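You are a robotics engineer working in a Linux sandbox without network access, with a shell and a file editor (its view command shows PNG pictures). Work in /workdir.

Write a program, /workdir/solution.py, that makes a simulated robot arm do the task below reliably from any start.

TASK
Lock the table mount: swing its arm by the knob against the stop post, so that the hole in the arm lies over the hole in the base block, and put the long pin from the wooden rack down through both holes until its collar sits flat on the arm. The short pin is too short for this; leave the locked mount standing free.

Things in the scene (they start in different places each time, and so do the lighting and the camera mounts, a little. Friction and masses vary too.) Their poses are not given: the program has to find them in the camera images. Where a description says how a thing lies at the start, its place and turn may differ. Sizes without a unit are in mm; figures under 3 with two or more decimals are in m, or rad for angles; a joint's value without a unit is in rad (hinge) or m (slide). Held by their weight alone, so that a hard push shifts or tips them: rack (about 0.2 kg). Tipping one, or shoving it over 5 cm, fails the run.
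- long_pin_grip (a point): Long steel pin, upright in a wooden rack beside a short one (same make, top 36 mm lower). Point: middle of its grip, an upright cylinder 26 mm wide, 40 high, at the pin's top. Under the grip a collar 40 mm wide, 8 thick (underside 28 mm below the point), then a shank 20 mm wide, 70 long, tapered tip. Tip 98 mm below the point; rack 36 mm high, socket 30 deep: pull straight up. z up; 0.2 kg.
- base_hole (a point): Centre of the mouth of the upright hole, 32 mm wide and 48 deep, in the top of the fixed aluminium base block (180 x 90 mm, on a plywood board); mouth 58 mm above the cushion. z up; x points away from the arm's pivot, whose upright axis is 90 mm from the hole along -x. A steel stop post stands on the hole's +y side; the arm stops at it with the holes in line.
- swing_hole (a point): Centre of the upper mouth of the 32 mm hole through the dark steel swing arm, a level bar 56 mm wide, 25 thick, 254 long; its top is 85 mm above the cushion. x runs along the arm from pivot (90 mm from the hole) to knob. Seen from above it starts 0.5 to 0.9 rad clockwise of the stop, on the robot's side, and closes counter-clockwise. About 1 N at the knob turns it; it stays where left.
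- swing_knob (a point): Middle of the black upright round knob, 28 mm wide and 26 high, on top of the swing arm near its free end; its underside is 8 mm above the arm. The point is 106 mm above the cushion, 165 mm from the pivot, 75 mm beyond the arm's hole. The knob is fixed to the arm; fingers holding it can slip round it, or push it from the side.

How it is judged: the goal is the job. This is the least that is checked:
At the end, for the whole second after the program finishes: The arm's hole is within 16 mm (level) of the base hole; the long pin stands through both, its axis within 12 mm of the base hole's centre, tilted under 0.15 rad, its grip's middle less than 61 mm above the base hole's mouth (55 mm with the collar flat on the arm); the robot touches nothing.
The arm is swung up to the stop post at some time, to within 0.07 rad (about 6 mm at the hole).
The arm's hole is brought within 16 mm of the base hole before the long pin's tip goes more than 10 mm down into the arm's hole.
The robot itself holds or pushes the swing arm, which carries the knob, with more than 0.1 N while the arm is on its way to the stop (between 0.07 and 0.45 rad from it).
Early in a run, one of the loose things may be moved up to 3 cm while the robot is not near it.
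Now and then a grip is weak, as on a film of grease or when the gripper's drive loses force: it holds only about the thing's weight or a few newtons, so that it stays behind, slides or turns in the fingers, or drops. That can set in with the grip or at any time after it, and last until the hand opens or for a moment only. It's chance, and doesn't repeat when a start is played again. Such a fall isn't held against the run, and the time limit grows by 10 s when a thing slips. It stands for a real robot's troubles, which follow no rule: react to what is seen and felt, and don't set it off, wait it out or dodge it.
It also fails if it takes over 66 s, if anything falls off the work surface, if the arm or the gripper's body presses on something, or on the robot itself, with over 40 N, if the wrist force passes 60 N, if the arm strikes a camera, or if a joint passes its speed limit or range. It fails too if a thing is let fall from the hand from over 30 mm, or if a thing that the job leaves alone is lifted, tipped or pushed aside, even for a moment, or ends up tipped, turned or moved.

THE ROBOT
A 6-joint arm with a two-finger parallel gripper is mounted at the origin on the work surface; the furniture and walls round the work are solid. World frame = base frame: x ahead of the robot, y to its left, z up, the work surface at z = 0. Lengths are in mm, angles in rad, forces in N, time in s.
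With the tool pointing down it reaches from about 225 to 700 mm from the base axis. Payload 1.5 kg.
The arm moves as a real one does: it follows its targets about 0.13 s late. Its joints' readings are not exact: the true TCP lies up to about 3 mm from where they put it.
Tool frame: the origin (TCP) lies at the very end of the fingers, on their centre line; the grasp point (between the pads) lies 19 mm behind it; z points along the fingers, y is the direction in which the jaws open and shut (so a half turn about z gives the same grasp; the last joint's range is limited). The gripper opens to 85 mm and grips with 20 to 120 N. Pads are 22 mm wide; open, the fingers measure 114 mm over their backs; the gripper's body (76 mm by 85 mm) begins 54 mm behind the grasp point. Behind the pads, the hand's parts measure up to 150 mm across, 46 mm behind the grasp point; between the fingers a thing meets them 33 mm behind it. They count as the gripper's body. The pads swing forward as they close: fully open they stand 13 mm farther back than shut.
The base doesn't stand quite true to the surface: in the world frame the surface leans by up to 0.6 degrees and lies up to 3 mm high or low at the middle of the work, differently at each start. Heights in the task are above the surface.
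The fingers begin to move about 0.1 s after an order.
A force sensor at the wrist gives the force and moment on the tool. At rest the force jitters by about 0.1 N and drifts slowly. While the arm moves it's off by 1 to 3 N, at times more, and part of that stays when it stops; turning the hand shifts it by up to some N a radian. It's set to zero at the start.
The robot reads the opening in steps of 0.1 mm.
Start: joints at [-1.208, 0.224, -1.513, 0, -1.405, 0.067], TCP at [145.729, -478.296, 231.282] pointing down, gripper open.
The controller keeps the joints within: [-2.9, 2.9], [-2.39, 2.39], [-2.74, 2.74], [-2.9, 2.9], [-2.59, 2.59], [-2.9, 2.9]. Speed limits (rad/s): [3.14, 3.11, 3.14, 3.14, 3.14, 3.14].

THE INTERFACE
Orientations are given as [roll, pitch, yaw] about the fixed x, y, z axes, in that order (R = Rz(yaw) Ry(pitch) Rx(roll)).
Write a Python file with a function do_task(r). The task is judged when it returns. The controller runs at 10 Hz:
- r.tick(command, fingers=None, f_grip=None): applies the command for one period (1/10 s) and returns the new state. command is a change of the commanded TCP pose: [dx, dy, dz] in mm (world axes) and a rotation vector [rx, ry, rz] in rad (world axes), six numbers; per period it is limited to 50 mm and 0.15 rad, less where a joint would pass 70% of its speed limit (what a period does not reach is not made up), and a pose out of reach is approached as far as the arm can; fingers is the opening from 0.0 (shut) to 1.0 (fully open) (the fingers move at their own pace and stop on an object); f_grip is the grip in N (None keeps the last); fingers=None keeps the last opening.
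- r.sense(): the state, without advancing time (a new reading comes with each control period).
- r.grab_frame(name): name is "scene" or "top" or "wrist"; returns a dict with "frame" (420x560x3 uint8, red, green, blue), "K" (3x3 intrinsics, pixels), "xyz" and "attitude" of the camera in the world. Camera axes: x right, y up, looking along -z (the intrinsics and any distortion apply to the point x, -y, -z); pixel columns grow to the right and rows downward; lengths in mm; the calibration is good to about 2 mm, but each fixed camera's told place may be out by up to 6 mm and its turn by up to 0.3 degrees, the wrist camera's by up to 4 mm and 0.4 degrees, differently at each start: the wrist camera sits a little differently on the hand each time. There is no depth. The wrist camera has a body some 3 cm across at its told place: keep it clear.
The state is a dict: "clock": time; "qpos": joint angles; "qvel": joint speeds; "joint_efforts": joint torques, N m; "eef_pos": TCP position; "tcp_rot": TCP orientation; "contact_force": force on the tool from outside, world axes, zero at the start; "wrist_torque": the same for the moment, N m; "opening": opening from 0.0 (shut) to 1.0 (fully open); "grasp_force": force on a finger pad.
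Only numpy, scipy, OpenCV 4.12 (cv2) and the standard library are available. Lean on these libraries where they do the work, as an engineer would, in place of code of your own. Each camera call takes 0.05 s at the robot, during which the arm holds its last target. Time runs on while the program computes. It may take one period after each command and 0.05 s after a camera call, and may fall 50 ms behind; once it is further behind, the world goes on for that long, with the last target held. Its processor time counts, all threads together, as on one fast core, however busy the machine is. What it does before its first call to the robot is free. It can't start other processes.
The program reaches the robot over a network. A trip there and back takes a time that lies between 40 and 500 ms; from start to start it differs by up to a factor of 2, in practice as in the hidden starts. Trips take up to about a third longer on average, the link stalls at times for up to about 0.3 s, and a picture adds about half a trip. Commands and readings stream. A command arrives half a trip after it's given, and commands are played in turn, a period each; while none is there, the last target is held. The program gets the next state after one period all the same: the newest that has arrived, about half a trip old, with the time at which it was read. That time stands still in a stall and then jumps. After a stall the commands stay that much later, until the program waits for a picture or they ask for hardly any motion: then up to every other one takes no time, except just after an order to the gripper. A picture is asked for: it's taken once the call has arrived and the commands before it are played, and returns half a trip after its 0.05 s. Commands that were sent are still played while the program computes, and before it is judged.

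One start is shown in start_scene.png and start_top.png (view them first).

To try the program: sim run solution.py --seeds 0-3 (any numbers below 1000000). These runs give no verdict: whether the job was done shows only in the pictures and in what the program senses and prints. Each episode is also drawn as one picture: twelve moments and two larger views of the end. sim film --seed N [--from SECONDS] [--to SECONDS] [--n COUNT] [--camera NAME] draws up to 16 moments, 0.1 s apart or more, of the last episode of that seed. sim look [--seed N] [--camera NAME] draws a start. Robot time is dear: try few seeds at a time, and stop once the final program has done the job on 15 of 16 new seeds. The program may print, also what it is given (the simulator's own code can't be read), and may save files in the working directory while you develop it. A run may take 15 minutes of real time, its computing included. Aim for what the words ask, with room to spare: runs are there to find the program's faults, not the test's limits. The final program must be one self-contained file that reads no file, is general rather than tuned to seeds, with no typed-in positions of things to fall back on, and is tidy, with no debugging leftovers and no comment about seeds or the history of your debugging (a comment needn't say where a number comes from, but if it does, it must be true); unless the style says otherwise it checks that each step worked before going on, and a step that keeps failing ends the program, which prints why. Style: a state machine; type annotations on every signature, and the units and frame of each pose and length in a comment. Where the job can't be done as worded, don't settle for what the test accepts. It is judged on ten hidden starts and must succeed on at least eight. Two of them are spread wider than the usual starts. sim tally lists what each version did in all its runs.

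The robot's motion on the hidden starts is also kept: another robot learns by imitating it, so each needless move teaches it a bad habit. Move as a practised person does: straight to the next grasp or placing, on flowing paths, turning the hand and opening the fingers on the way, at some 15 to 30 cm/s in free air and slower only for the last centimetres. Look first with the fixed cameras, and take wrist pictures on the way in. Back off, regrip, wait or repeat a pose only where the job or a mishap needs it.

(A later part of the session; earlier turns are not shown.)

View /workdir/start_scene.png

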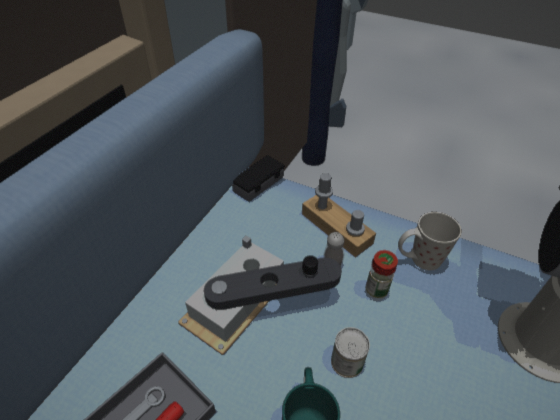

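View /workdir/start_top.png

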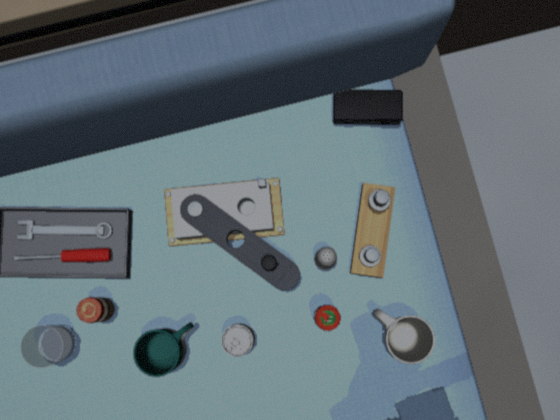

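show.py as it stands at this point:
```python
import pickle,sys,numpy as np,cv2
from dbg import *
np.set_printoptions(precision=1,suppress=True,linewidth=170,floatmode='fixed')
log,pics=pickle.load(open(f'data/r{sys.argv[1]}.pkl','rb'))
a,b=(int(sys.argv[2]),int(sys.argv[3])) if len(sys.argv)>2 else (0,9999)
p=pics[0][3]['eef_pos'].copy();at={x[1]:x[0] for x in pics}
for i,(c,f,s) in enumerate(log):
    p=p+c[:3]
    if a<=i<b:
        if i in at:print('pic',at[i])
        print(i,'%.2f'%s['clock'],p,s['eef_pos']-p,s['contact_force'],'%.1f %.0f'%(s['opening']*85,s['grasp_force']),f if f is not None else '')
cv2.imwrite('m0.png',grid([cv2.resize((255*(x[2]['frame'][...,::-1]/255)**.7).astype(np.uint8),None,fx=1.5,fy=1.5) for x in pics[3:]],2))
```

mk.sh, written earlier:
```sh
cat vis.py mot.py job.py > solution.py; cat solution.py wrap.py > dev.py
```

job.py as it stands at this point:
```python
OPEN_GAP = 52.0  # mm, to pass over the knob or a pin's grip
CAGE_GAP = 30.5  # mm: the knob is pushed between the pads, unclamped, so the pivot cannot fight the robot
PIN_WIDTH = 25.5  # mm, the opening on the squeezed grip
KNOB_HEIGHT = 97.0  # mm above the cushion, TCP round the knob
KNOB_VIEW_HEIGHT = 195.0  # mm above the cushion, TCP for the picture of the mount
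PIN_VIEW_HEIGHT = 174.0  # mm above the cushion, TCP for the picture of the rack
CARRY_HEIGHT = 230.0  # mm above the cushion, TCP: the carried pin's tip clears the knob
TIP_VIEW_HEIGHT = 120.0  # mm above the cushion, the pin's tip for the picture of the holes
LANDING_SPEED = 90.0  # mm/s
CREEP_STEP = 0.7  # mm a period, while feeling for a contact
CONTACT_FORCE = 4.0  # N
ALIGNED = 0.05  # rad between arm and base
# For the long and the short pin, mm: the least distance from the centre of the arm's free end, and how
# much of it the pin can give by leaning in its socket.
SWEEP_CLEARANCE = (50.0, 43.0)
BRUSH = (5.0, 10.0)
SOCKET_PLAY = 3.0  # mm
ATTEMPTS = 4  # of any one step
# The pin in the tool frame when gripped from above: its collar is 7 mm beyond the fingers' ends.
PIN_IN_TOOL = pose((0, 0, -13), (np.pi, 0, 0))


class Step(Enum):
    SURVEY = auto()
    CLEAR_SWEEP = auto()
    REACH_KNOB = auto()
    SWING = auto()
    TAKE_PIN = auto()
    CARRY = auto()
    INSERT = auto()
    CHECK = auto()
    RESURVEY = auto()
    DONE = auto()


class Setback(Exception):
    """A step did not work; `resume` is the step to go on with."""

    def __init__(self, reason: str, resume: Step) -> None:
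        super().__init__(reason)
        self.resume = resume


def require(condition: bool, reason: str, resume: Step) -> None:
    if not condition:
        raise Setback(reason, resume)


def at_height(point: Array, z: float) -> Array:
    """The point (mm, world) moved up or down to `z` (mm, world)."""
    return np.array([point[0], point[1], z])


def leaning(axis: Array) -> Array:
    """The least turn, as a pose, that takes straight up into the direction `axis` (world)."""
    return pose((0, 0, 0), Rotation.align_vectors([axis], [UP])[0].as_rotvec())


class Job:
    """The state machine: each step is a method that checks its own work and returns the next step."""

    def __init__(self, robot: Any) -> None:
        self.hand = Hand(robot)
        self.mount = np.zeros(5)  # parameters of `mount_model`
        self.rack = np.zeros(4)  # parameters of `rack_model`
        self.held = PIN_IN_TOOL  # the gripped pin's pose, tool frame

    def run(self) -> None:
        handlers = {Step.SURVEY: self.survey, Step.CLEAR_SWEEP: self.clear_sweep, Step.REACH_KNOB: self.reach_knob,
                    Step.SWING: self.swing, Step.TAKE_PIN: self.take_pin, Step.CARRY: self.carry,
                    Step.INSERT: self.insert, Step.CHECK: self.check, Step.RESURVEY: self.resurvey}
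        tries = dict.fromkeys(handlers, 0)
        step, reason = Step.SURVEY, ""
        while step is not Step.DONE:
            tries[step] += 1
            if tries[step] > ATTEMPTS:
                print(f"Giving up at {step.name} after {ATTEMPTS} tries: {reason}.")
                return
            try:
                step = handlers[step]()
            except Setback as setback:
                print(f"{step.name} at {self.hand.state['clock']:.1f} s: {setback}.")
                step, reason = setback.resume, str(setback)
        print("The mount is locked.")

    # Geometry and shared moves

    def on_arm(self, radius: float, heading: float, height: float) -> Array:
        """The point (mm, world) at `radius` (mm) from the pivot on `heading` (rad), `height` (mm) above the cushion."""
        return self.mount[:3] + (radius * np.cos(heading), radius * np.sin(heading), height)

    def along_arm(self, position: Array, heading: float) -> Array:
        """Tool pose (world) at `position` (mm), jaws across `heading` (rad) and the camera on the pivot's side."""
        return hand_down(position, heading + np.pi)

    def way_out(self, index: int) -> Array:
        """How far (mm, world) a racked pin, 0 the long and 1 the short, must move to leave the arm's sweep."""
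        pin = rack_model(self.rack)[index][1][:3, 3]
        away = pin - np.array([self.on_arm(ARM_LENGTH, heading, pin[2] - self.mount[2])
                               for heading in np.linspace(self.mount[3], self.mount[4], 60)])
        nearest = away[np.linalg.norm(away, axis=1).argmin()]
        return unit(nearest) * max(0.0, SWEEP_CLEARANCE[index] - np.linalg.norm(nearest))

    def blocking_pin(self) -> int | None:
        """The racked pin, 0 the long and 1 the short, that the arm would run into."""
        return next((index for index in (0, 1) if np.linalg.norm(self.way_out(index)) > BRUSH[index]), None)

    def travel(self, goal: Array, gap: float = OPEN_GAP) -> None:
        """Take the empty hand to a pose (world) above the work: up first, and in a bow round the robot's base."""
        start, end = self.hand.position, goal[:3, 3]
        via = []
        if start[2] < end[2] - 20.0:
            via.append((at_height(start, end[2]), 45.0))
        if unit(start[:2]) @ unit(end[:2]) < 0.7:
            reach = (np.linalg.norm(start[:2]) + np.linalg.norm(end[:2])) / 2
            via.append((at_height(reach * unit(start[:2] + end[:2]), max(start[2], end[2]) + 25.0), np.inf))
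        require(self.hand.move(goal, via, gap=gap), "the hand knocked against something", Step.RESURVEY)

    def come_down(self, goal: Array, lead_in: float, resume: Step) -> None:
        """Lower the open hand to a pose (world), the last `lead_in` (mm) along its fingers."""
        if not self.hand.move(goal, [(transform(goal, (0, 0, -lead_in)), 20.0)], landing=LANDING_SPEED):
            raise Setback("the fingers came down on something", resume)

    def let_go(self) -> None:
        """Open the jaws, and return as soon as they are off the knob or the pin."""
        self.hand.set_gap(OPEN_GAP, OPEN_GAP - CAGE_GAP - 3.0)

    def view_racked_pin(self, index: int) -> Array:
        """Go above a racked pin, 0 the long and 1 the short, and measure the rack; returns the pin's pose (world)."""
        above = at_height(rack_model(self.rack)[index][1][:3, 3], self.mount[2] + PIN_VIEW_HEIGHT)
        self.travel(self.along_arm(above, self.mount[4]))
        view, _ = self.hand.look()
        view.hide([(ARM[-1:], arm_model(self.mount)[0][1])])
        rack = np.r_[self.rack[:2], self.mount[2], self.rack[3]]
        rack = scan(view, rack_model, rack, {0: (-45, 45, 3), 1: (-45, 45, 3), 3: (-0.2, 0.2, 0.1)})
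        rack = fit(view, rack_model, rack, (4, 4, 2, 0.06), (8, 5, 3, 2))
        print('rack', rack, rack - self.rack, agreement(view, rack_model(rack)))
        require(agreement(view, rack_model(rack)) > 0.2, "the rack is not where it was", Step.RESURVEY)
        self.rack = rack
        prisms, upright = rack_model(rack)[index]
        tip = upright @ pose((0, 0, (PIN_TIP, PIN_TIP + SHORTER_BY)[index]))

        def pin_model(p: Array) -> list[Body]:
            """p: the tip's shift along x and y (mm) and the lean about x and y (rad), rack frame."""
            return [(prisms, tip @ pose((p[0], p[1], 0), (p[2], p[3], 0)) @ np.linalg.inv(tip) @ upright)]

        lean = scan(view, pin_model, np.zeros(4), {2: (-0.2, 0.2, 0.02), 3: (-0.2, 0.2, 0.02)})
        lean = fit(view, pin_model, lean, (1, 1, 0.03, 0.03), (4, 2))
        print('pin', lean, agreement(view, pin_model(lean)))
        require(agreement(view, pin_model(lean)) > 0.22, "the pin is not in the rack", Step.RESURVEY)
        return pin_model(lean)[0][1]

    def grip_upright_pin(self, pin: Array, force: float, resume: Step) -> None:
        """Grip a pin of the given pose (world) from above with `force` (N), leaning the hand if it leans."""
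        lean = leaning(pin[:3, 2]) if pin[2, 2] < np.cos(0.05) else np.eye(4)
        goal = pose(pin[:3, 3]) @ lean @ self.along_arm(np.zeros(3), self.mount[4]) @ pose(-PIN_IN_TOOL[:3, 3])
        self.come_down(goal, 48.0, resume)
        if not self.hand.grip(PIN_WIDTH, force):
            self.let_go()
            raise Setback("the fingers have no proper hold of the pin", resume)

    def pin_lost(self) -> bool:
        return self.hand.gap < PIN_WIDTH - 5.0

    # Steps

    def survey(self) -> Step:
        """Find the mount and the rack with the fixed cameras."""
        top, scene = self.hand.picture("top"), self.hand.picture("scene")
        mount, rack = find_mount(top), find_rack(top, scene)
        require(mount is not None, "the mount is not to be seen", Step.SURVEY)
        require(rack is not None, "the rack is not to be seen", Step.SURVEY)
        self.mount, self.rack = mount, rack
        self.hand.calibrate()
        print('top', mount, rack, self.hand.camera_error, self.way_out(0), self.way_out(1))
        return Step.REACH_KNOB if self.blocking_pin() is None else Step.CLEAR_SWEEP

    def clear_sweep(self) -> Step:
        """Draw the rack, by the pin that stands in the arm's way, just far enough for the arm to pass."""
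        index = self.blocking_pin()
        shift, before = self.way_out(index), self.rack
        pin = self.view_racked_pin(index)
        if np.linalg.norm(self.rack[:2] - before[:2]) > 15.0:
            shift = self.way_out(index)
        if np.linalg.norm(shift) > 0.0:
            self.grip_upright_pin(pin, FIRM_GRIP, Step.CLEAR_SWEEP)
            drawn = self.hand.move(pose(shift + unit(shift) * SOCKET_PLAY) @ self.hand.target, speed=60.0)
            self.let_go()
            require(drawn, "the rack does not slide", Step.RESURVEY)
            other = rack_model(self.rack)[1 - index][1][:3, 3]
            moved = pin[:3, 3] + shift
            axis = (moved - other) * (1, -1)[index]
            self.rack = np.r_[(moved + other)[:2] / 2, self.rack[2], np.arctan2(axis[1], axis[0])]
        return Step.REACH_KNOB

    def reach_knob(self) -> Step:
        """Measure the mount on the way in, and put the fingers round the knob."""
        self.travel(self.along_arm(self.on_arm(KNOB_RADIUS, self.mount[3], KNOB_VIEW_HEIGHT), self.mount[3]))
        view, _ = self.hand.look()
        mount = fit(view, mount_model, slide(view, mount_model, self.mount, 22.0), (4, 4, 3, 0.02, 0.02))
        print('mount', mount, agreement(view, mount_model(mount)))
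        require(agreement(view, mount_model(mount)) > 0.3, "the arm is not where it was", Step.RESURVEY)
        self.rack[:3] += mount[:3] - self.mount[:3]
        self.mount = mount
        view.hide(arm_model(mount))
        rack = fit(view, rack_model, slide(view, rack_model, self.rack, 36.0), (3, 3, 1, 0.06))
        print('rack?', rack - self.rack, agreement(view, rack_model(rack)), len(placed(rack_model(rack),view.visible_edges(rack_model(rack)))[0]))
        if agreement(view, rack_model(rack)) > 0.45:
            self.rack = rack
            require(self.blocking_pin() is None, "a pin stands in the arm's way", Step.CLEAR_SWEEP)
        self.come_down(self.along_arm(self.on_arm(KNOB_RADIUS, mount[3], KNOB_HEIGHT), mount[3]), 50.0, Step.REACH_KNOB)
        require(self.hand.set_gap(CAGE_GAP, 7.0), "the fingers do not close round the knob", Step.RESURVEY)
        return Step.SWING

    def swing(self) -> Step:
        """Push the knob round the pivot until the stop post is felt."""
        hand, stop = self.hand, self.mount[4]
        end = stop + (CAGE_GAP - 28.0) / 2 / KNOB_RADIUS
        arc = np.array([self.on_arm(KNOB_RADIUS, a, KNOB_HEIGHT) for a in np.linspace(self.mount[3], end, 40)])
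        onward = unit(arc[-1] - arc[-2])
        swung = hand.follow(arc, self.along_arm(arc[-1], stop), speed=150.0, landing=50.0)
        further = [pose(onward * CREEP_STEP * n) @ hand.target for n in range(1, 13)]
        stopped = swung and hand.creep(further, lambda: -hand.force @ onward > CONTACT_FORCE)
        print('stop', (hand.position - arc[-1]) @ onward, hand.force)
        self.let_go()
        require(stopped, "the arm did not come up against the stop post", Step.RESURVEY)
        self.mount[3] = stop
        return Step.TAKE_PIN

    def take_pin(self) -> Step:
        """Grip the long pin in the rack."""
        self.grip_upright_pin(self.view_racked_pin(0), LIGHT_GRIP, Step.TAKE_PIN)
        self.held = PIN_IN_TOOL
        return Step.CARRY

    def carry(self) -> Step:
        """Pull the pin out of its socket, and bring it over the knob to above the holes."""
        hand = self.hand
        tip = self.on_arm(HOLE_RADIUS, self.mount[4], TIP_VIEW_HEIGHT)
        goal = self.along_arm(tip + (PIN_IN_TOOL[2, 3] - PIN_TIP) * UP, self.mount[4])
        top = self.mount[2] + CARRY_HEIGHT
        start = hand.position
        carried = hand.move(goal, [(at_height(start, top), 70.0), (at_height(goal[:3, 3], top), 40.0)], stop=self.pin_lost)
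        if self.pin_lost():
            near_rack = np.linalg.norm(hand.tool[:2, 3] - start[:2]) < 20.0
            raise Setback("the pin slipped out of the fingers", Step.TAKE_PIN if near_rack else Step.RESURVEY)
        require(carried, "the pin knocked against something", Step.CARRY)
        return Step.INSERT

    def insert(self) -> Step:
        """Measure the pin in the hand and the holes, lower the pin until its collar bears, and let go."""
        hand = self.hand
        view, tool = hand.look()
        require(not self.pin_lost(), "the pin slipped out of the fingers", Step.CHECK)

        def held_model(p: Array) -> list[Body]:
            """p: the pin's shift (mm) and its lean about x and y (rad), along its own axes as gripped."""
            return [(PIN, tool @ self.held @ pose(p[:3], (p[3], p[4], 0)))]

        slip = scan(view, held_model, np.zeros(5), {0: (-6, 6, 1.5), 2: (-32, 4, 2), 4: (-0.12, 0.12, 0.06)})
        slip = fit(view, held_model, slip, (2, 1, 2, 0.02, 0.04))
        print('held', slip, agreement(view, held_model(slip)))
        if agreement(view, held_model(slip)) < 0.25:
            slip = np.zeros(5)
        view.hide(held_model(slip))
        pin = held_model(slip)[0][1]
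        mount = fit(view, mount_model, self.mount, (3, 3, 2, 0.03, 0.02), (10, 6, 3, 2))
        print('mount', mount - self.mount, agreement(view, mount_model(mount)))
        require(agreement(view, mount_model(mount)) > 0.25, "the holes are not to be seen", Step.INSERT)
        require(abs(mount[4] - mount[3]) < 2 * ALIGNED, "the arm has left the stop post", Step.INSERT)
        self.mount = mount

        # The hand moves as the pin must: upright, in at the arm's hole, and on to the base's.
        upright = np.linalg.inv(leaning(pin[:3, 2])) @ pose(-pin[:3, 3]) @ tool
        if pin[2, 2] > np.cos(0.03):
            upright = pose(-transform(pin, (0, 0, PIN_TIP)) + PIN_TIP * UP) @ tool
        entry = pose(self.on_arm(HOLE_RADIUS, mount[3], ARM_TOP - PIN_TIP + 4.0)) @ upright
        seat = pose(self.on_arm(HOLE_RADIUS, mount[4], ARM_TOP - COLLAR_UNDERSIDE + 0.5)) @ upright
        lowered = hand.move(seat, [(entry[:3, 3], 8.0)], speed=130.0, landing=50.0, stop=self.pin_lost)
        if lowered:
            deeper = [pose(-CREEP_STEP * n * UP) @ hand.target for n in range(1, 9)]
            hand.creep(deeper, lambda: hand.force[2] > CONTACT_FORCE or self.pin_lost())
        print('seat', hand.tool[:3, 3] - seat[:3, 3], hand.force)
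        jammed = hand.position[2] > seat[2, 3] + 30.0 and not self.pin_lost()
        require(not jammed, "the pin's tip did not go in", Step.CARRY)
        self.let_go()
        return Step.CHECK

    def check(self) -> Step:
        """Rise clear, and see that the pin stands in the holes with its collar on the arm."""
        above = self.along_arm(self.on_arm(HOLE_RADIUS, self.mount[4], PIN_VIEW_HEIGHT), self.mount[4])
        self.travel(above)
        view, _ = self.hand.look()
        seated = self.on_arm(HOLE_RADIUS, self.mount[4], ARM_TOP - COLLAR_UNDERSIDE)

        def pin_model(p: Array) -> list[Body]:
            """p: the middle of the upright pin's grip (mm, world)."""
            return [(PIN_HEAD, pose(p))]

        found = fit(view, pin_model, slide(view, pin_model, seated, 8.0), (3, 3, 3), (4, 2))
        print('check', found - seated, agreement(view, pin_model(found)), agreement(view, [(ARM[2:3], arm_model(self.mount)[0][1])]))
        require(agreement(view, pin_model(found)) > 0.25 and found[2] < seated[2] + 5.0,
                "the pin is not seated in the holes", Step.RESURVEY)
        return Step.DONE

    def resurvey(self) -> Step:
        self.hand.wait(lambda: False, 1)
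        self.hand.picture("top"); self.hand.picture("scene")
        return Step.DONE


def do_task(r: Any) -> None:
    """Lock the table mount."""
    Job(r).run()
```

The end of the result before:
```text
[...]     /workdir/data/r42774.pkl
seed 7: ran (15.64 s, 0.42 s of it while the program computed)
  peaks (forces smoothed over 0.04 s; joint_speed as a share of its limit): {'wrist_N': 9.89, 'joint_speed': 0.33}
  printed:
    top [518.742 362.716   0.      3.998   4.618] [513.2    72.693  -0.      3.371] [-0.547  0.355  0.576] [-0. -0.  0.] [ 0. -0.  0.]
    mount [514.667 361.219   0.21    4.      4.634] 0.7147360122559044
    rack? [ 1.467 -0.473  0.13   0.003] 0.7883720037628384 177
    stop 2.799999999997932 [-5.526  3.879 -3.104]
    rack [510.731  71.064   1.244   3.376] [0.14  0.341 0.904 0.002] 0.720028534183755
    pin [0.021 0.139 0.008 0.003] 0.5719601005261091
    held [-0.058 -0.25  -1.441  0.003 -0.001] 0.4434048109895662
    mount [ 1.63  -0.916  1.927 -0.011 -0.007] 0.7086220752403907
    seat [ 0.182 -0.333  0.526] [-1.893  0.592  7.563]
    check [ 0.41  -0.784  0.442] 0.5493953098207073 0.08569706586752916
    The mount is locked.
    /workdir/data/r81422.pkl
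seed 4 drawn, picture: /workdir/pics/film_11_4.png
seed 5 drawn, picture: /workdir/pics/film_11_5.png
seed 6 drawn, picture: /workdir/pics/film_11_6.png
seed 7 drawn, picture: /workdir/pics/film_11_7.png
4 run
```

```bash
cd /workdir; python3 - <<'E'
s=open('job.py').read()
s=s.replace('''        slip = fit(view, held_model, slip, (2, 1, 2, 0.02, 0.04))
''','''        print('scan', slip)
        if slip[2] > -6.0:  # the picture tells the height less well than the grip itself, unless the pin has slid
            slip = fit(view, held_model, np.zeros(5), (2, 1, 0.3, 0.02, 0.03), (8, 5, 3, 2))
        else:
            slip = fit(view, held_model, slip, (2, 1, 2, 0.02, 0.04))
''').replace("COLLAR_UNDERSIDE + 0.5)","COLLAR_UNDERSIDE + 1.0)").replace("end = stop + (CAGE_GAP - 28.0) / 2 / KNOB_RADIUS","end = stop + 2.0 / KNOB_RADIUS  # takes up the knob's play between the pads")
open('job.py','w').write(s)
E
sh mk.sh; sim run dev.py --seeds 8-19 | grep -v -e drawn -e "^    top" -e "rack " | cut -c1-170 | sed 's/(forces smoothed.*limit)//'
```

```text
seed 8: ran (15.89 s, 0.4 s of it while the program computed)
  peaks : {'wrist_N': 19.61, 'joint_speed': 0.36}
  printed:
    mount [473.114 388.511  -2.124   3.971   4.824] 0.7632934278310087
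    rack? [ 1.325 -3.05   0.044  0.004] 0.8355736368706014 96
    stop 2.799999999998469 [-4.468  2.241 -1.468]
    pin [-0.088 -0.081 -0.001  0.001] 0.6734594666957937
    scan [ 0.  0. -4.  0.  0.]
    held [ 1.904 -0.055 -0.022 -0.011  0.009] 0.46142943962048155
    mount [ 2.314  0.427  1.307 -0.006 -0.006] 0.738228557908443
    seat [0.219 0.212 2.611] [-1.59  -3.096 21.645]
    check [ 0.558 -0.332 -0.51 ] 0.7799940819556112 0.0370600286825738
    The mount is locked.
    /workdir/data/r51140.pkl
seed 9: ran (15.76 s, 0.42 s of it while the program computed)
  peaks : {'wrist_N': 9.66, 'joint_speed': 0.32}
  printed:
    mount [539.244 339.358  -0.405   4.03    4.812] 0.6781465447638163
    rack? [ 0.113 -2.417 -0.019  0.009] 0.7688946284191243 277
    stop 2.7999999999982865 [-4.919  0.977 -1.53 ]
    pin [-0.009  0.082  0.002  0.003] 0.6672286736759705
    scan [ 0.  0. -2.  0.  0.]
    held [ 0.798 -0.185  0.006  0.001  0.006] 0.5354885008246665
    mount [ 0.442 -1.065  0.002  0.005  0.004] 0.6924441982803394
    seat [-0.002  0.156  0.555] [-1.378 -0.499  7.198]
    check [ 1.22   0.473 -0.618] 0.5528154582974677 0.11411531166599505
    The mount is locked.
    /workdir/data/r37138.pkl
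seed 10: ran (17.06 s, 0.42 s of it while the program computed)
  peaks : {'wrist_N': 12.98, 'joint_speed': 0.34}
  printed:
    mount [518.565 371.859   1.004   3.886   4.591] 0.7102082417711401
    rack? [-0.019 -0.193 -0.175  0.011] 0.9000601942884531 79
    stop 4.89999999999676 [-4.319 -0.268 -0.238]
    pin [0.19  0.102 0.001 0.007] 0.6115612142555678
    scan [-1.5  0.  -4.   0.   0. ]
    held [ 0.564 -0.035  0.004  0.004  0.001] 0.4422620128066757
    mount [ 0.892 -0.946  1.706  0.005 -0.001] 0.7251813082455539
    seat [ 0.316 -0.485  0.216] [-1.928 -0.523  5.034]
    check [ 1.274 -0.882 -0.259] 0.630436194611797 0.0823142680558568
    The mount is locked.
    /workdir/data/r54799.pkl
seed 11: ran (16.27 s, 0.41 s of it while the program computed)
  peaks : {'wrist_N': 9.55, 'joint_speed': 0.34}
  printed:
    mount [503.794 352.221  -2.398   3.982   4.544] 0.7165709527284602
    rack? [ 0.752 -3.841 -0.052 -0.   ] 0.8273463800063986 77
    stop 2.7999999999976763 [-5.695 -0.858 -3.668]
    pin [-0.105  0.017 -0.006  0.001] 0.6069567171397936
    scan [ 0.  0. -4.  0.  0.]
    held [ 1.899 -0.447 -0.008 -0.     0.007] 0.5327844369255149
    mount [ 1.135 -1.181 -1.21   0.001  0.009] 0.7334213917743954
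    seat [ 0.19  -0.544  0.561] [-1.887 -0.151  6.263]
    check [ 0.85  -0.336 -0.129] 0.7581651932842501 0.16652056527284156
    The mount is locked.
    /workdir/data/r77659.pkl
seed 12: ran (8.85 s, 0.3 s of it while the program computed)
  peaks : {'wrist_N': 17.32, 'joint_speed': 0.2}
  printed:
    pin [-0.006  0.01  -0.     0.   ] 0.7478019687825381
    The mount is locked.
    /workdir/data/r23708.pkl
seed 13: ran (15.86 s, 0.38 s of it while the program computed)
  peaks : {'wrist_N': 10.37, 'joint_speed': 0.32}
  printed:
    mount [523.139 364.817   0.626   4.098   4.632] 0.7242184386896707
    rack? [ 0.439 -0.742  0.144  0.005] 0.7726645934301777 226
    stop 2.7999999999975302 [-6.239  3.369 -2.687]
    pin [ 0.    -0.168 -0.001  0.002] 0.5547416676104204
    scan [-1.5  0.  -4.   0.   0. ]
    held [-0.112 -0.177  0.018  0.004 -0.001] 0.36912666002590283
    mount [ 0.012 -0.501  0.717 -0.002 -0.003] 0.7413533697191789
    seat [ 0.126 -0.039  0.33 ] [-1.018 -0.831  6.361]
    check [ 1.148 -0.296  0.18 ] 0.5090524501508753 0.05583734293657948
    The mount is locked.
    /workdir/data/r77018.pkl
seed 14: ran (15.27 s, 0.36 s of it while the program computed)
  peaks : {'wrist_N': 8.62, 'joint_speed': 0.34}
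  printed:
    mount [518.091 366.167  -0.743   4.088   4.847] 0.6545068660458683
    rack? [-0.475 -0.51   0.52  -0.004] 0.6745672326641255 440
    stop 2.799999999998234 [-5.017 -2.319 -2.57 ]
    pin [ 0.068  0.088 -0.001  0.   ] 0.49772600026697317
    scan [-1.5  0.  -4.   0.   0. ]
    held [ 0.282 -0.363  0.01  -0.001  0.008] 0.4187562260874754
    mount [ 1.029 -0.663  0.786 -0.003 -0.   ] 0.695167194141851
    seat [-0.043 -0.075  0.772] [-1.766 -0.792  6.784]
    check [ 0.617  0.088 -1.193] 0.559927603069941 -0.012814568560551512
    The mount is locked.
    /workdir/data/r57446.pkl
seed 15: ran (16.64 s, 0.47 s of it while the program computed)
  peaks : {'wrist_N': 15.61, 'joint_speed': 0.34}
  printed:
    mount [560.569 293.243  -2.83    3.826   4.547] 0.6632839690488436
    rack? [-0.124 -2.507 -0.198 -0.006] 0.816661076434212 224
    stop 5.59999999999642 [-4.684 -1.422  1.835]
    pin [ 0.073 -0.3    0.007  0.002] 0.603577839118591
    scan [ 1.5  0.  -4.   0.   0. ]
    held [ 2.961  0.017 -0.029  0.005  0.003] 0.5053768622579616
    mount [ 0.172 -3.057 -0.075  0.007  0.003] 0.7264338826310414
    seat [ 0.405 -0.508  2.023] [-3.843 -0.027 18.021]
    check [ 0.36  -2.252  0.385] 0.7512567577158409 0.1982968738873372
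    The mount is locked.
    /workdir/data/r77479.pkl
seed 16: ran (15.87 s, 0.37 s of it while the program computed)
  peaks : {'wrist_N': 10.75, 'joint_speed': 0.36}
  printed:
    mount [487.114 338.479   2.744   3.911   4.664] 0.6728758870987158
    rack? [ 0.97  -0.787  0.526  0.001] 0.7194692590314696 326
    stop 3.499999999997836 [-5.81   2.153 -0.546]
    pin [ 0.006  0.03  -0.005 -0.   ] 0.5806676172002729
    scan [ 0.  0. -2.  0.  0.]
    held [ 1.154 -0.262 -0.004  0.002  0.006] 0.41967461825946095
    mount [ 1.824  0.064  1.617 -0.004 -0.001] 0.6915663786264354
    seat [ 0.191 -0.523  0.385] [-0.94  -0.996  5.339]
    check [ 1.497 -0.229 -0.117] 0.5435376932436365 0.14853342021226906
    The mount is locked.
    /workdir/data/r52088.pkl
seed 17: ran (15.61 s, 0.41 s of it while the program computed)
  peaks : {'wrist_N': 14.03, 'joint_speed': 0.32}
  printed:
    mount [502.912 343.683   1.12    4.078   4.67 ] 0.7361427701670686
    rack? [-0.562 -1.001 -0.098 -0.005] 0.8654416794918385 109
    stop 2.0999999999983547 [-5.893 -0.379  4.36 ]
    pin [ 0.085 -0.116 -0.001 -0.003] 0.6860887879338446
    scan [0. 0. 0. 0. 0.]
    held [ 0.1   -0.175  0.009 -0.004 -0.01 ] 0.5048727096113602
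    mount [ 0.333 -0.469  0.823 -0.007 -0.   ] 0.752983361645276
    seat [-0.091  0.308  0.074] [-0.221  0.233  4.997]
    check [-0.018 -1.773 -0.576] 0.663660932204383 0.1721288494749286
    The mount is locked.
    /workdir/data/r12950.pkl
seed 18: ran (16.11 s, 0.44 s of it while the program computed)
  peaks : {'wrist_N': 23.25, 'joint_speed': 0.36}
  printed:
    mount [481.126 340.372   0.949   3.676   4.57 ] 0.6696259690392232
    rack? [ 1.646 -3.443  0.119 -0.002] 0.9066215444420369 37
    stop 2.799999999998536 [-5.448  2.746 -2.974]
    pin [ 0.087 -0.074  0.001  0.007] 0.5083357120443799
    scan [4.5 0.  4.  0.  0. ]
    held [ 2.754 -0.358 -0.015 -0.013 -0.004] 0.42057756396055035
    mount [ 2.074 -0.759  1.545 -0.01  -0.003] 0.7089515073228121
    seat [ 0.54  -0.302  3.394] [-5.365 -1.168 25.317]
    check [ 0.288 -1.878  0.394] 0.6144520976275069 0.20832020718478766
    The mount is locked.
    /workdir/data/r12604.pkl
seed 19: ran (15.7 s, 0.37 s of it while the program computed)
  peaks : {'wrist_N': 16.28, 'joint_speed': 0.35}
  printed:
    mount [438.301 389.795  -2.595   3.931   4.559] 0.6755588938342684
    rack? [ 1.449 -3.672 -0.079 -0.008] 0.8504543591894292 122
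    stop 2.099999999998436 [-4.083  0.865 -4.719]
    pin [-0.115  0.096 -0.004  0.007] 0.6192819923066776
    scan [ 0.  0. -2.  0.  0.]
    held [ 1.031 -0.277  0.004  0.001 -0.009] 0.5058198914714807
    mount [ 1.175 -0.256  1.381 -0.007 -0.003] 0.7370724600588221
    seat [ 0.178 -0.213  1.734] [-4.505 -0.976 18.293]
    check [ 1.452 -1.328  1.274] 0.5692590428377469 0.18816229187296757
    The mount is locked.
    /workdir/data/r25224.pkl
12 run
```

```bash
cd /workdir; python3 show.py 12604 78 128 | cut -c1-100; python3 show.py 23708 30 100
```

```bash
cd /workdir; sim film --seed 12 --from 4.5 --to 8 --n 8 --camera wrist
```

```text
pic wrist
78 9.25 [427.9  29.8 172.1] [0.4 0.1 3.9] [ 0.5 -0.3  0.1] 52.0 0 
79 9.34 [428.0  30.1 163.5] [ 0.3 -0.1 11.8] [ 0.8 -0.2  0.5] 52.0 0 
80 9.44 [428.2  30.4 149.2] [ 0.7 -0.4 23.4] [-0.3 -0.9  0.4] 52.0 0 
81 9.54 [428.3  30.6 130.0] [ 1.2 -0.8 34.2] [ 0.0 -0.6  0.7] 52.0 0 
82 9.64 [428.3  30.6 114.4] [ 0.9 -0.8 34.9] [ 1.4 -0.8  0.9] 52.0 0 
83 9.74 [428.3  30.6 104.3] [ 0.6 -0.9 27.4] [-0.5 -0.6 -0.1] 52.0 0 
84 9.84 [428.3  30.6  96.7] [ 0.0 -1.0 19.8] [ 0.3  0.2 -0.1] 52.0 0 
85 9.94 [428.3  30.6  93.8] [ 0.0 -1.0 12.0] [ 1.1 -0.3  0.4] 52.0 0 
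86 10.04 [428.3  30.6  93.8] [ 0.1 -1.0  4.7] [ 1.1 -0.6 -0.2] 52.0 0 0.0
87 10.14 [428.3  30.6  93.8] [ 0.0 -1.0  1.5] [ 0.3 -0.4 -0.0] 49.6 0 
88 10.24 [428.3  30.6  93.8] [ 0.3 -0.9  1.0] [ 0.5 -0.3  0.0] 35.1 0 
89 10.34 [428.3  30.6  93.8] [ 0.5 -0.9  1.1] [ 0.4 -0.2  3.5] 25.2 23 
90 10.44 [428.3  30.6  97.4] [ 0.5 -0.9 -2.5] [ 0.4 -0.5  3.4] 25.2 23 
91 10.54 [428.3  30.6 107.6] [  0.5  -0.9 -12.7] [ 0.4 -0.3  2.0] 25.2 23 
92 10.64 [428.3  30.6 124.7] [ -1.6  -1.2 -29.3] [ 0.5  0.1 -1.4] 25.6 6 
93 10.74 [428.3  30.6 148.7] [ -4.1  -1.5 -44.2] [ 0.6  0.5 -3.2] 25.1 23 
94 10.84 [428.5  31.6 176.3] [ -3.4  -2.4 -53.7] [ 0.9  0.3 -2.8] 25.1 23 
95 10.94 [429.9  39.2 201.5] [ -4.1  -9.8 -55.2] [ 1.2 -0.9 -3.8] 25.1 23 
96 11.04 [432.5  53.8 218.6] [ -5.6 -22.1 -45.7] [ 1.4 -1.1 -2.8] 25.1 23 
97 11.15 [436.6  76.5 228.6] [ -7.2 -35.8 -29.5] [ 0.6 -1.4 -2.1] 25.1 23 
98 11.23 [441.6 103.6 231.0] [ -9.4 -50.3 -17.0] [ 0.4 -0.5 -2.0] 25.1 23 
99 11.34 [446.5 130.9 231.0] [ -9.5 -54.0  -3.4] [ 0.1 -1.2 -0.6] 25.1 23 
100 11.44 [451.5 158.2 231.0] [ -9.8 -55.1   0.2] [ 0.3 -0.6 -0.6] 25.1 23 
101 11.54 [456.4 185.4 231.0] [-10.1 -55.3   0.4] [ 0.7  1.0 -1.5] 25.1 23 
102 11.64 [461.4 212.5 230.9] [-10.2 -55.2   0.3] [ 0.1 -0.1 -1.7] 25.1 23 
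103 11.74 [465.4 234.6 227.9] [ -9.2 -50.2   3.5] [ 0.7  1.2 -2.4] 25.1 23 
104 11.84 [467.7 247.6 218.9] [ -6.6 -36.9  11.9] [-1.0  0.3 -2.4] 25.1 23 
105 11.94 [468.4 251.0 209.5] [ -3.9 -20.1  17.7] [ 0.2  0.8 -2.6] 25.1 23 
106 12.05 [468.4 251.3 206.0] [-3.0 -7.8 12.4] [ 1.1  0.6 -1.3] 25.1 23 
pic wrist
107 12.37 [468.3 250.9 202.5] [1.3 0.2 6.3] [ 0.3 -0.6 -2.4] 25.1 23 
108 12.46 [468.1 249.6 192.2] [ 1.2  1.3 15.1] [ 0.2 -0.1 -1.7] 25.1 23 
109 12.57 [467.9 248.2 179.3] [ 1.1  2.5 21.7] [ 0.5 -0.6 -2.5] 25.1 23 
110 12.66 [467.9 247.8 166.3] [ 0.2  2.4 24.5] [ 0.6 -0.6 -2.4] 25.1 23 
111 12.76 [468.0 247.8 153.4] [-0.9  1.8 24.3] [ 0.0 -0.5 -2.8] 25.1 23 
112 12.86 [468.1 247.7 140.4] [-1.3  1.6 24.8] [ 1.2 -1.4 -2.3] 25.1 23 
113 12.96 [468.2 247.7 127.4] [-0.8  1.2 25.4] [ 0.0 -0.1 -1.8] 25.1 23 
114 13.05 [468.3 247.7 117.0] [-0.5  0.6 24.0] [ 0.5 -0.9 -1.4] 25.1 23 
115 13.16 [468.3 247.7 111.7] [-0.3 -0.1 15.7] [-0.0 -0.9 -2.2] 25.1 23 
116 13.26 [468.4 247.7 106.7] [-0.3 -0.5 10.8] [ 0.7 -0.4 -2.0] 25.1 23 
117 13.36 [468.4 247.7 103.5] [-0.0 -0.5  8.2] [ 0.4 -0.3 -2.2] 25.1 23 
118 13.46 [468.4 247.7 102.8] [ 0.3 -0.4  4.6] [ 0.4 -0.2 -2.1] 25.1 23 
119 13.56 [468.4 247.7 102.1] [ 0.5 -0.3  4.8] [-4.7 -1.5 22.6] 25.1 25 
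120 13.65 [468.4 247.7 102.1] [ 0.9 -0.1  4.8] [-4.2 -2.9 22.8] 25.1 25 0.611764705882353
121 13.75 [468.4 247.7 102.1] [1.3 0.1 4.8] [-4.3 -3.1 22.8] 25.1 25 
122 13.87 [468.4 247.7 102.1] [1.5 0.3 2.6] [ 0.4 -0.4 -0.8] 34.7 0 
123 13.96 [468.4 247.7 105.2] [ 0.5 -0.3 -2.3] [ 0.2 -0.4 -0.3] 48.3 0 0.611764705882353
124 14.06 [468.4 247.7 114.4] [  0.4  -0.4 -11.7] [ 0.6 -0.4  0.1] 52.0 0 
125 14.17 [468.4 247.7 129.7] [  0.4  -0.4 -27.0] [ 1.0 -0.4  0.0] 52.0 0 
126 14.26 [468.5 247.8 149.6] [ -2.6  -2.3 -45.3] [ 0.1 -1.3 -1.7] 52.0 0 
127 14.36 [468.8 248.4 164.8] [ -2.9  -2.8 -47.8] [-0.3 -0.5 -0.1] 52.0 0 
pic wrist
30 3.93 [483.6 118.3 171.2] [-0.5 -0.8  3.7] [-0.1  0.2 -0.1] 52.0 0 
31 4.03 [483.4 117.0 162.7] [ 0.8  0.9 11.4] [-0.4  0.4  0.4] 52.0 0 
32 4.12 [483.0 115.1 148.6] [ 3.7  3.5 23.3] [0.3 0.4 0.6] 52.0 0 
33 4.22 [482.7 113.8 129.5] [ 3.2  4.7 32.6] [-0.3  0.7  0.5] 52.0 0 
34 4.33 [482.7 113.6 113.5] [ 1.6  3.4 30.7] [-0.1  1.2 -0.9] 52.0 0 
35 4.43 [482.7 113.6 103.3] [ 1.0  2.3 23.4] [ 0.0  0.2 -0.5] 52.0 0 
36 4.53 [482.7 113.6  95.7] [ 0.4  2.1 16.6] [-0.2  0.0 -0.0] 52.0 0 
37 4.63 [482.7 113.6  92.8] [0.3 1.6 9.4] [-0.1 -0.1 -0.7] 52.0 0 
38 4.73 [482.7 113.6  92.8] [0.1 0.8 3.2] [ 0.1  0.2 -0.8] 52.0 0 0.0
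39 4.83 [482.7 113.6  92.8] [0.1 0.3 1.1] [-0.1 -0.1 -0.1] 46.1 0 
40 4.92 [482.7 113.6  92.8] [0.4 0.1 1.0] [0.1 0.1 0.0] 32.6 0 
41 5.03 [482.7 113.6  92.8] [ 0.5 -0.1  1.1] [-0.2 -0.0 10.2] 24.2 69 
42 5.12 [483.5 110.6  92.8] [-0.2  3.0  1.1] [-0.2  0.3 10.5] 24.2 69 
43 5.23 [485.0 105.0  92.8] [-1.6  7.7  1.1] [-2.3  3.2 12.7] 24.2 69 
44 5.33 [486.4  99.5  92.8] [-2.3 10.3  1.1] [-1.1  5.1 14.1] 24.2 69 
45 5.43 [487.2  96.4  92.8] [-2.0  8.4  1.1] [-0.9  5.1 15.5] 24.2 69 
46 5.53 [485.2 104.8  93.9] [ 1.0 -4.6  0.0] [-0.2  5.0 16.4] 24.2 69 
47 5.62 [485.2 104.8  93.9] [ 1.1 -5.1  0.0] [ 0.6  3.4 16.8] 24.2 70 
48 5.73 [485.2 104.8  93.9] [ 1.0 -4.0  0.0] [ 1.3 -0.1 16.7] 24.2 70 
49 5.83 [485.2 104.8  93.9] [ 1.0 -3.8  0.0] [ 1.5 -0.6 17.0] 24.2 70 
50 5.93 [485.2 104.8  93.9] [ 1.0 -3.8  0.0] [ 1.5 -0.6 16.9] 24.2 70 
51 6.03 [485.2 104.8  93.9] [ 1.0 -3.8  0.0] [ 1.5 -0.6 17.0] 24.2 70 0.611764705882353
52 6.13 [485.2 104.8  93.9] [ 0.7 -3.7 -0.3] [ 0.1 -0.3  0.1] 30.2 0 
53 6.22 [485.2 104.8  93.9] [ 0.6 -3.4 -0.4] [-0.5  0.0 -0.4] 43.6 0 
54 6.33 [485.2 104.8  93.9] [ 0.3 -2.3 -0.3] [ 0.1 -0.2 -0.4] 52.0 0 
55 6.43 [485.2 104.8  93.9] [ 0.2 -1.4 -0.3] [ 0.2 -0.2 -0.4] 52.0 0 
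56 6.53 [485.2 104.8  93.9] [ 0.0 -0.8 -0.3] [ 0.0 -0.1 -0.2] 52.0 0 
57 6.62 [485.2 104.8  93.9] [-0.0 -0.5 -0.3] [ 0.2 -0.2 -0.1] 52.0 0 
58 6.72 [485.2 104.8  93.9] [-0.1 -0.4 -0.3] [ 0.2 -0.2  0.1] 52.0 0 
59 6.83 [485.2 104.8  93.9] [-0.1 -0.3 -0.3] [ 0.1 -0.1  0.1] 52.0 0 
60 6.93 [485.2 104.8  93.9] [-0.1 -0.3 -0.3] [ 0.2 -0.0  0.1] 52.0 0 
61 7.03 [485.2 104.8  93.9] [-0.1 -0.3 -0.3] [ 0.2 -0.1  0.2] 52.0 0 
62 7.13 [485.2 104.8  93.9] [-0.1 -0.3 -0.3] [ 0.2 -0.1  0.2] 52.0 0 
63 7.23 [485.2 104.8  93.9] [-0.1 -0.3 -0.3] [ 0.2 -0.1  0.1] 52.0 0
```

```text
picture: /workdir/pics/part_0_12.png
```

```bash
cd /workdir; cat > dips.py <<'E'
import pickle,glob,os
for f in sorted(glob.glob('data/r*.pkl'),key=os.path.getmtime):
    log,pics=pickle.load(open(f,'rb'));cmd=1;t0=0;o=[]
    for i,(c,g,s) in enumerate(log):
        if g is not None: cmd=g;t0=i
        if cmd==0 and i>t0+4 and s['grasp_force']<18:o.append((i-t0,round(s['opening']*85,1),round(s['grasp_force'])))
    print(f,o[:20])
E
python3 dips.py
```

```text
data/r49345.pkl []
data/r32258.pkl []
data/r36042.pkl [(6, 25.3, 17)]
data/r59406.pkl []
data/r24198.pkl []
data/r81422.pkl []
data/r42774.pkl [(6, 25.4, 12)]
data/r77659.pkl []
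data/r54799.pkl []
data/r37138.pkl []
data/r51140.pkl [(6, 25.6, 7)]
data/r23708.pkl []
data/r57446.pkl []
data/r77018.pkl []
data/r77479.pkl []
data/r52088.pkl []
data/r12950.pkl []
data/r12604.pkl [(6, 25.6, 6)]
data/r25224.pkl []
```

```bash
cd /workdir; python3 - <<'E'
s=open('job.py').read()
s=s.replace('''            drawn = self.hand.move(pose(shift + unit(shift) * SOCKET_PLAY) @ self.hand.target, speed=60.0)
''','''            clear = pose(shift + unit(shift) * SOCKET_PLAY + 4.0 * UP) @ self.hand.target
            drawn = self.hand.move(clear, [(self.hand.position + 4.0 * UP, 4.0)], speed=80.0)
''').replace("COLLAR_UNDERSIDE + 1.0)","COLLAR_UNDERSIDE + 3.0)").replace("range(1, 9)]","range(1, 12)]")
open('job.py','w').write(s)
E
sh mk.sh; for s in 12 18 8; do sim run dev.py --seeds $s | grep -v -e drawn  | cut -c1-170 | sed 's/(forces smoothed.*limit)//'; done; python3 dips.py | tail -3
```

```text
seed 12: ran (8.84 s, 0.29 s of it while the program computed)
  peaks : {'wrist_N': 16.73, 'joint_speed': 0.2}
  printed:
    top [497.916 349.444   0.      3.949   4.595] [439.567  95.226  -0.      0.489] [-1.953 -0.424  1.979] [  3.74  -14.295   0.   ] [-0. -0.  0.]
    rack [438.657  89.946   1.796   0.492] [-0.91  -5.279  1.796  0.003] 0.7963503302170039
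    pin [ 0.005 -0.019 -0.001  0.   ] 0.7486280166927846
    CLEAR_SWEEP at 6.2 s: the rack does not slide.
    The mount is locked.
    /workdir/data/r23708.pkl
1 run
seed 18: ran (16.2 s, 0.37 s of it while the program computed)
  peaks : {'wrist_N': 9.07, 'joint_speed': 0.36}
  printed:
    top [484.99  345.672  -0.      3.679   4.562] [477.355  54.8    -0.      3.476] [ 1.501 -0.987  2.924] [-0. -0.  0.] [ 0. -0.  0.]
    mount [482.31  340.912   0.699   3.674   4.561] 0.6720643997353283
    rack? [ 0.512 -2.857  0.063 -0.003] 0.9045933768296837 37
    stop 2.799999999998549 [-4.998  2.557 -2.832]
    rack [476.337  47.178   1.363   3.474] [ 1.15  -0.006  0.601  0.002] 0.6080095714038416
    pin [ 0.038 -0.116  0.001  0.007] 0.5158673409606288
    scan [ 0.  0. -2.  0.  0.]
    held [ 0.861 -0.404  0.012 -0.001 -0.   ] 0.4972888521583445
    mount [ 1.125 -1.144  0.199 -0.003  0.004] 0.709887645146116
    seat [ 0.462 -0.408 -0.299] [-1.403 -0.575  5.26 ]
    check [ 0.808 -1.086  0.239] 0.6290336790105729 0.1716885306077768
    The mount is locked.
    /workdir/data/r12604.pkl
1 run
seed 8: ran (16.24 s, 0.36 s of it while the program computed)
  peaks : {'wrist_N': 10.25, 'joint_speed': 0.36}
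  printed:
    top [473.739 386.958   0.      3.971   4.813] [499.822  29.705  -0.      2.775] [0.616 0.61  0.531] [-0. -0.  0.] [ 0. -0.  0.]
    mount [473.087 388.428  -2.153   3.971   4.824] 0.7641648783009927
    rack? [ 1.313 -3.054  0.051  0.005] 0.8330043015376435 95
    stop 3.499999999998088 [-7.207  1.907 -0.44 ]
    rack [501.427  30.824  -0.225   2.774] [ 0.944  2.704  1.877 -0.006] 0.7501427651247112
    pin [-0.079 -0.129 -0.001  0.001] 0.6708158979346357
    scan [ 0.  0. -2.  0.  0.]
    held [ 0.902 -0.271 -0.009  0.001  0.005] 0.5063693071583174
    mount [ 2.371  0.421  1.236 -0.006 -0.006] 0.7390259378924459
    seat [-0.04   0.302 -1.173] [-0.645 -1.216  6.207]
    check [ 0.903  0.268 -0.804] 0.7712324983940231 0.006906207859986463
    The mount is locked.
    /workdir/data/r51140.pkl
1 run
data/r23708.pkl []
data/r12604.pkl []
data/r51140.pkl []
```

```bash
cd /workdir; python3 show.py 23708 38 54;  python3 show.py 12604 86 98; python3 show.py 51140 84 98; python3 show.py 36042 36 56
```

```text
38 4.73 [482.7 113.6  92.8] [0.1 0.8 3.3] [ 0.1  0.2 -0.8] 52.0 0 0.0
39 4.83 [482.7 113.6  92.8] [0.2 0.3 1.1] [-0.1 -0.1 -0.1] 46.1 0 
40 4.92 [482.7 113.6  92.8] [0.4 0.0 1.0] [0.1 0.1 0.0] 32.6 0 
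41 5.03 [482.7 113.6  92.8] [ 0.6 -0.1  1.1] [-0.4 -0.0 10.4] 24.2 69 
42 5.12 [482.9 112.8  95.6] [ 0.4  0.7 -1.8] [-0.3  0.2 10.7] 24.2 69 
43 5.23 [484.5 106.6  96.8] [-1.2  6.6 -2.9] [-1.3  1.3 11.4] 24.2 69 
44 5.33 [486.4  99.5  96.8] [-2.7 11.8 -2.9] [-1.0  3.7 13.8] 24.2 69 
45 5.43 [487.2  96.4  96.8] [-2.2  9.6 -2.9] [-1.1  5.4 16.1] 24.2 69 
46 5.53 [485.0 106.0  93.9] [ 1.3 -5.5  0.1] [ 0.0  3.7 11.9] 24.2 69 
47 5.62 [485.0 106.0  93.9] [ 1.4 -6.1  0.1] [ 0.6  2.1 12.1] 24.2 69 
48 5.73 [485.0 106.0  93.9] [ 1.1 -4.5  0.1] [ 1.5 -1.8 11.6] 24.2 69 
49 5.83 [485.0 106.0  93.9] [ 1.0 -4.2  0.1] [ 1.2 -2.2 12.1] 24.2 69 
50 5.93 [485.0 106.0  93.9] [ 1.0 -4.2  0.1] [ 1.3 -2.1 12.1] 24.2 69 
51 6.03 [485.0 106.0  93.9] [ 1.0 -4.2  0.1] [ 1.2 -2.1 12.1] 24.2 69 0.611764705882353
52 6.13 [485.0 106.0  93.9] [ 0.8 -3.9 -0.1] [ 0.2 -0.3  0.6] 30.2 0 
53 6.22 [485.0 106.0  93.9] [ 0.5 -3.2 -0.2] [-0.4  0.1 -0.1] 43.6 0 
86 10.04 [428.3  30.8  92.4] [-0.0 -0.2  4.8] [ 1.1 -0.6 -0.2] 52.0 0 0.0
87 10.14 [428.3  30.8  92.4] [-0.0 -0.3  1.5] [ 0.3 -0.4 -0.0] 49.6 0 
88 10.24 [428.3  30.8  92.4] [ 0.2 -0.2  1.0] [ 0.5 -0.3  0.0] 35.1 0 
89 10.34 [428.3  30.8  92.4] [ 0.5 -0.3  1.1] [ 0.3 -0.2  2.9] 25.2 23 
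90 10.44 [428.3  30.8  95.9] [ 0.5 -0.3 -2.5] [ 0.3 -0.3  2.7] 25.2 23 
91 10.54 [428.3  30.8 106.2] [  0.5  -0.3 -12.8] [ 0.3 -0.2  2.7] 25.2 23 
92 10.64 [428.3  30.8 123.4] [ -1.6  -0.6 -29.5] [ 2.6  0.5 -4.0] 25.2 22 
93 10.74 [428.3  30.8 147.6] [ -4.3  -1.0 -44.7] [ 0.5 -0.1 -3.0] 25.2 22 
94 10.84 [428.5  31.7 175.4] [ -3.5  -1.7 -54.0] [ 1.0  0.2 -2.8] 25.2 22 
95 10.94 [429.8  39.1 200.8] [ -4.2  -9.0 -55.6] [ 1.2 -0.8 -3.8] 25.2 22 
96 11.04 [432.5  53.7 218.1] [ -5.5 -22.8 -46.1] [ 1.4 -1.3 -2.9] 25.2 22 
97 11.15 [436.6  76.3 228.2] [ -7.0 -37.5 -29.9] [ 0.6 -1.5 -2.1] 25.2 22 
84 9.55 [454.7  48.8  93.6] [ 0.3 -2.8 20.0] [-0.4  1.5 -0.3] 52.0 0 
85 9.68 [454.7  48.8  90.8] [ 0.4 -2.2 10.4] [0.4 0.3 0.1] 52.0 0 
86 9.78 [454.7  48.8  90.8] [ 0.3 -1.4  4.0] [1.0 1.0 0.1] 52.0 0 0.0
87 9.88 [454.7  48.8  90.8] [ 0.1 -0.9  1.3] [ 0.8  1.1 -0.1] 47.3 0 
88 9.98 [454.7  48.8  90.8] [ 0.3 -0.5  1.0] [ 0.8  0.9 -0.1] 31.4 0 
89 10.07 [454.7  48.8  90.8] [ 0.4 -0.3  1.1] [-0.1  0.9  4.7] 25.2 22 
90 10.18 [454.7  48.8  94.3] [ 0.4 -0.3 -2.5] [0.0 0.7 4.8] 25.2 22 
91 10.28 [454.7  48.8 104.5] [  0.4  -0.2 -12.7] [0.0 0.8 4.9] 25.2 22 
92 10.38 [454.7  48.8 121.7] [ -2.6  -0.8 -28.5] [ 1.3  1.2 -3.6] 25.2 22 
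93 10.47 [454.7  48.8 145.7] [ -4.1  -1.0 -42.0] [ 0.4  1.5 -3.7] 25.2 22 
94 10.58 [454.8  49.8 173.3] [ -3.0  -1.8 -48.3] [ 0.6  1.4 -2.6] 25.2 22 
95 10.68 [455.7  57.5 198.5] [ -3.4  -9.0 -50.8] [ 0.8  2.1 -2.0] 25.2 22 
96 10.78 [457.4  72.3 215.5] [ -3.8 -20.1 -39.0] [ 1.2  0.1 -2.6] 25.2 22 
97 10.88 [460.0  95.1 225.4] [ -4.5 -33.0 -26.1] [ 0.3  0.6 -2.2] 25.2 22 
36 4.54 [478.5 121.4 101.0] [ 1.9 -0.2 24.2] [ 1.1 -0.6 -0.8] 52.0 0 
37 4.63 [478.5 121.4  93.2] [ 1.6 -0.1 18.3] [-0.1  0.3 -0.2] 52.0 0 
38 4.74 [478.5 121.4  90.3] [ 1.2 -0.0  9.9] [-0.3 -0.5  0.2] 52.0 0 
39 4.83 [478.5 121.4  90.3] [ 0.7 -0.2  3.9] [ 0.1 -0.3 -0.6] 52.0 0 0.0
40 4.94 [478.5 121.4  90.3] [ 0.4 -0.2  1.2] [ 0.1 -0.3 -0.1] 46.1 0 
41 5.03 [478.5 121.4  90.3] [ 0.5 -0.2  1.0] [ 0.2 -0.2  0.2] 32.6 0 
42 5.14 [478.5 121.4  90.3] [ 0.7 -0.1  1.1] [ 0.1 -0.4  9.6] 24.2 69 
43 5.23 [478.4 118.3  90.3] [0.8 3.0 1.1] [-0.1 -0.4  9.5] 24.2 69 
44 5.34 [478.3 112.6  90.3] [0.9 8.6 1.1] [ 0.3 -0.2  7.7] 24.2 69 
45 5.44 [478.1 106.9  90.3] [ 0.3 12.1 -0.3] [1.9 0.5 2.0] 25.3 17 
46 5.54 [478.0 101.3  90.3] [ 0.6 13.7 -0.5] [1.3 5.4 9.3] 24.3 68 
47 5.63 [477.9  98.2  90.3] [ 0.8 11.8 -0.5] [ 1.5  5.1 10.3] 24.3 68 
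48 5.74 [477.9  98.2  90.3] [ 0.7  6.6 -0.5] [ 1.4  4.4 10.5] 24.3 68 0.611764705882353
49 5.84 [477.9  98.2  90.3] [-0.0  3.9 -1.1] [-0.3 -0.4  0.4] 30.3 0 
50 5.93 [477.9  98.2  90.3] [-1.1  2.5 -2.2] [-0.0  0.1 -0.1] 43.7 0 
51 6.03 [477.9  98.2  93.5] [-0.9  1.7 -5.1] [-0.2 -0.4  0.1] 52.0 0 0.611764705882353
52 6.13 [477.9  98.2 103.1] [ -0.3   1.2 -13.1] [ 0.5 -0.3  0.1] 52.0 0 
53 6.24 [477.9  98.2 119.0] [ -3.1   0.0 -24.8] [ 0.2 -1.2 -1.7] 52.0 0 
54 6.34 [477.9  98.2 141.4] [ -3.3  -0.3 -35.7] [ 0.1 -0.5 -1.1] 52.0 0 
55 6.43 [476.8  99.4 165.5] [ -1.7  -1.5 -43.4] [-0.1 -0.1 -0.9] 52.0 0
```

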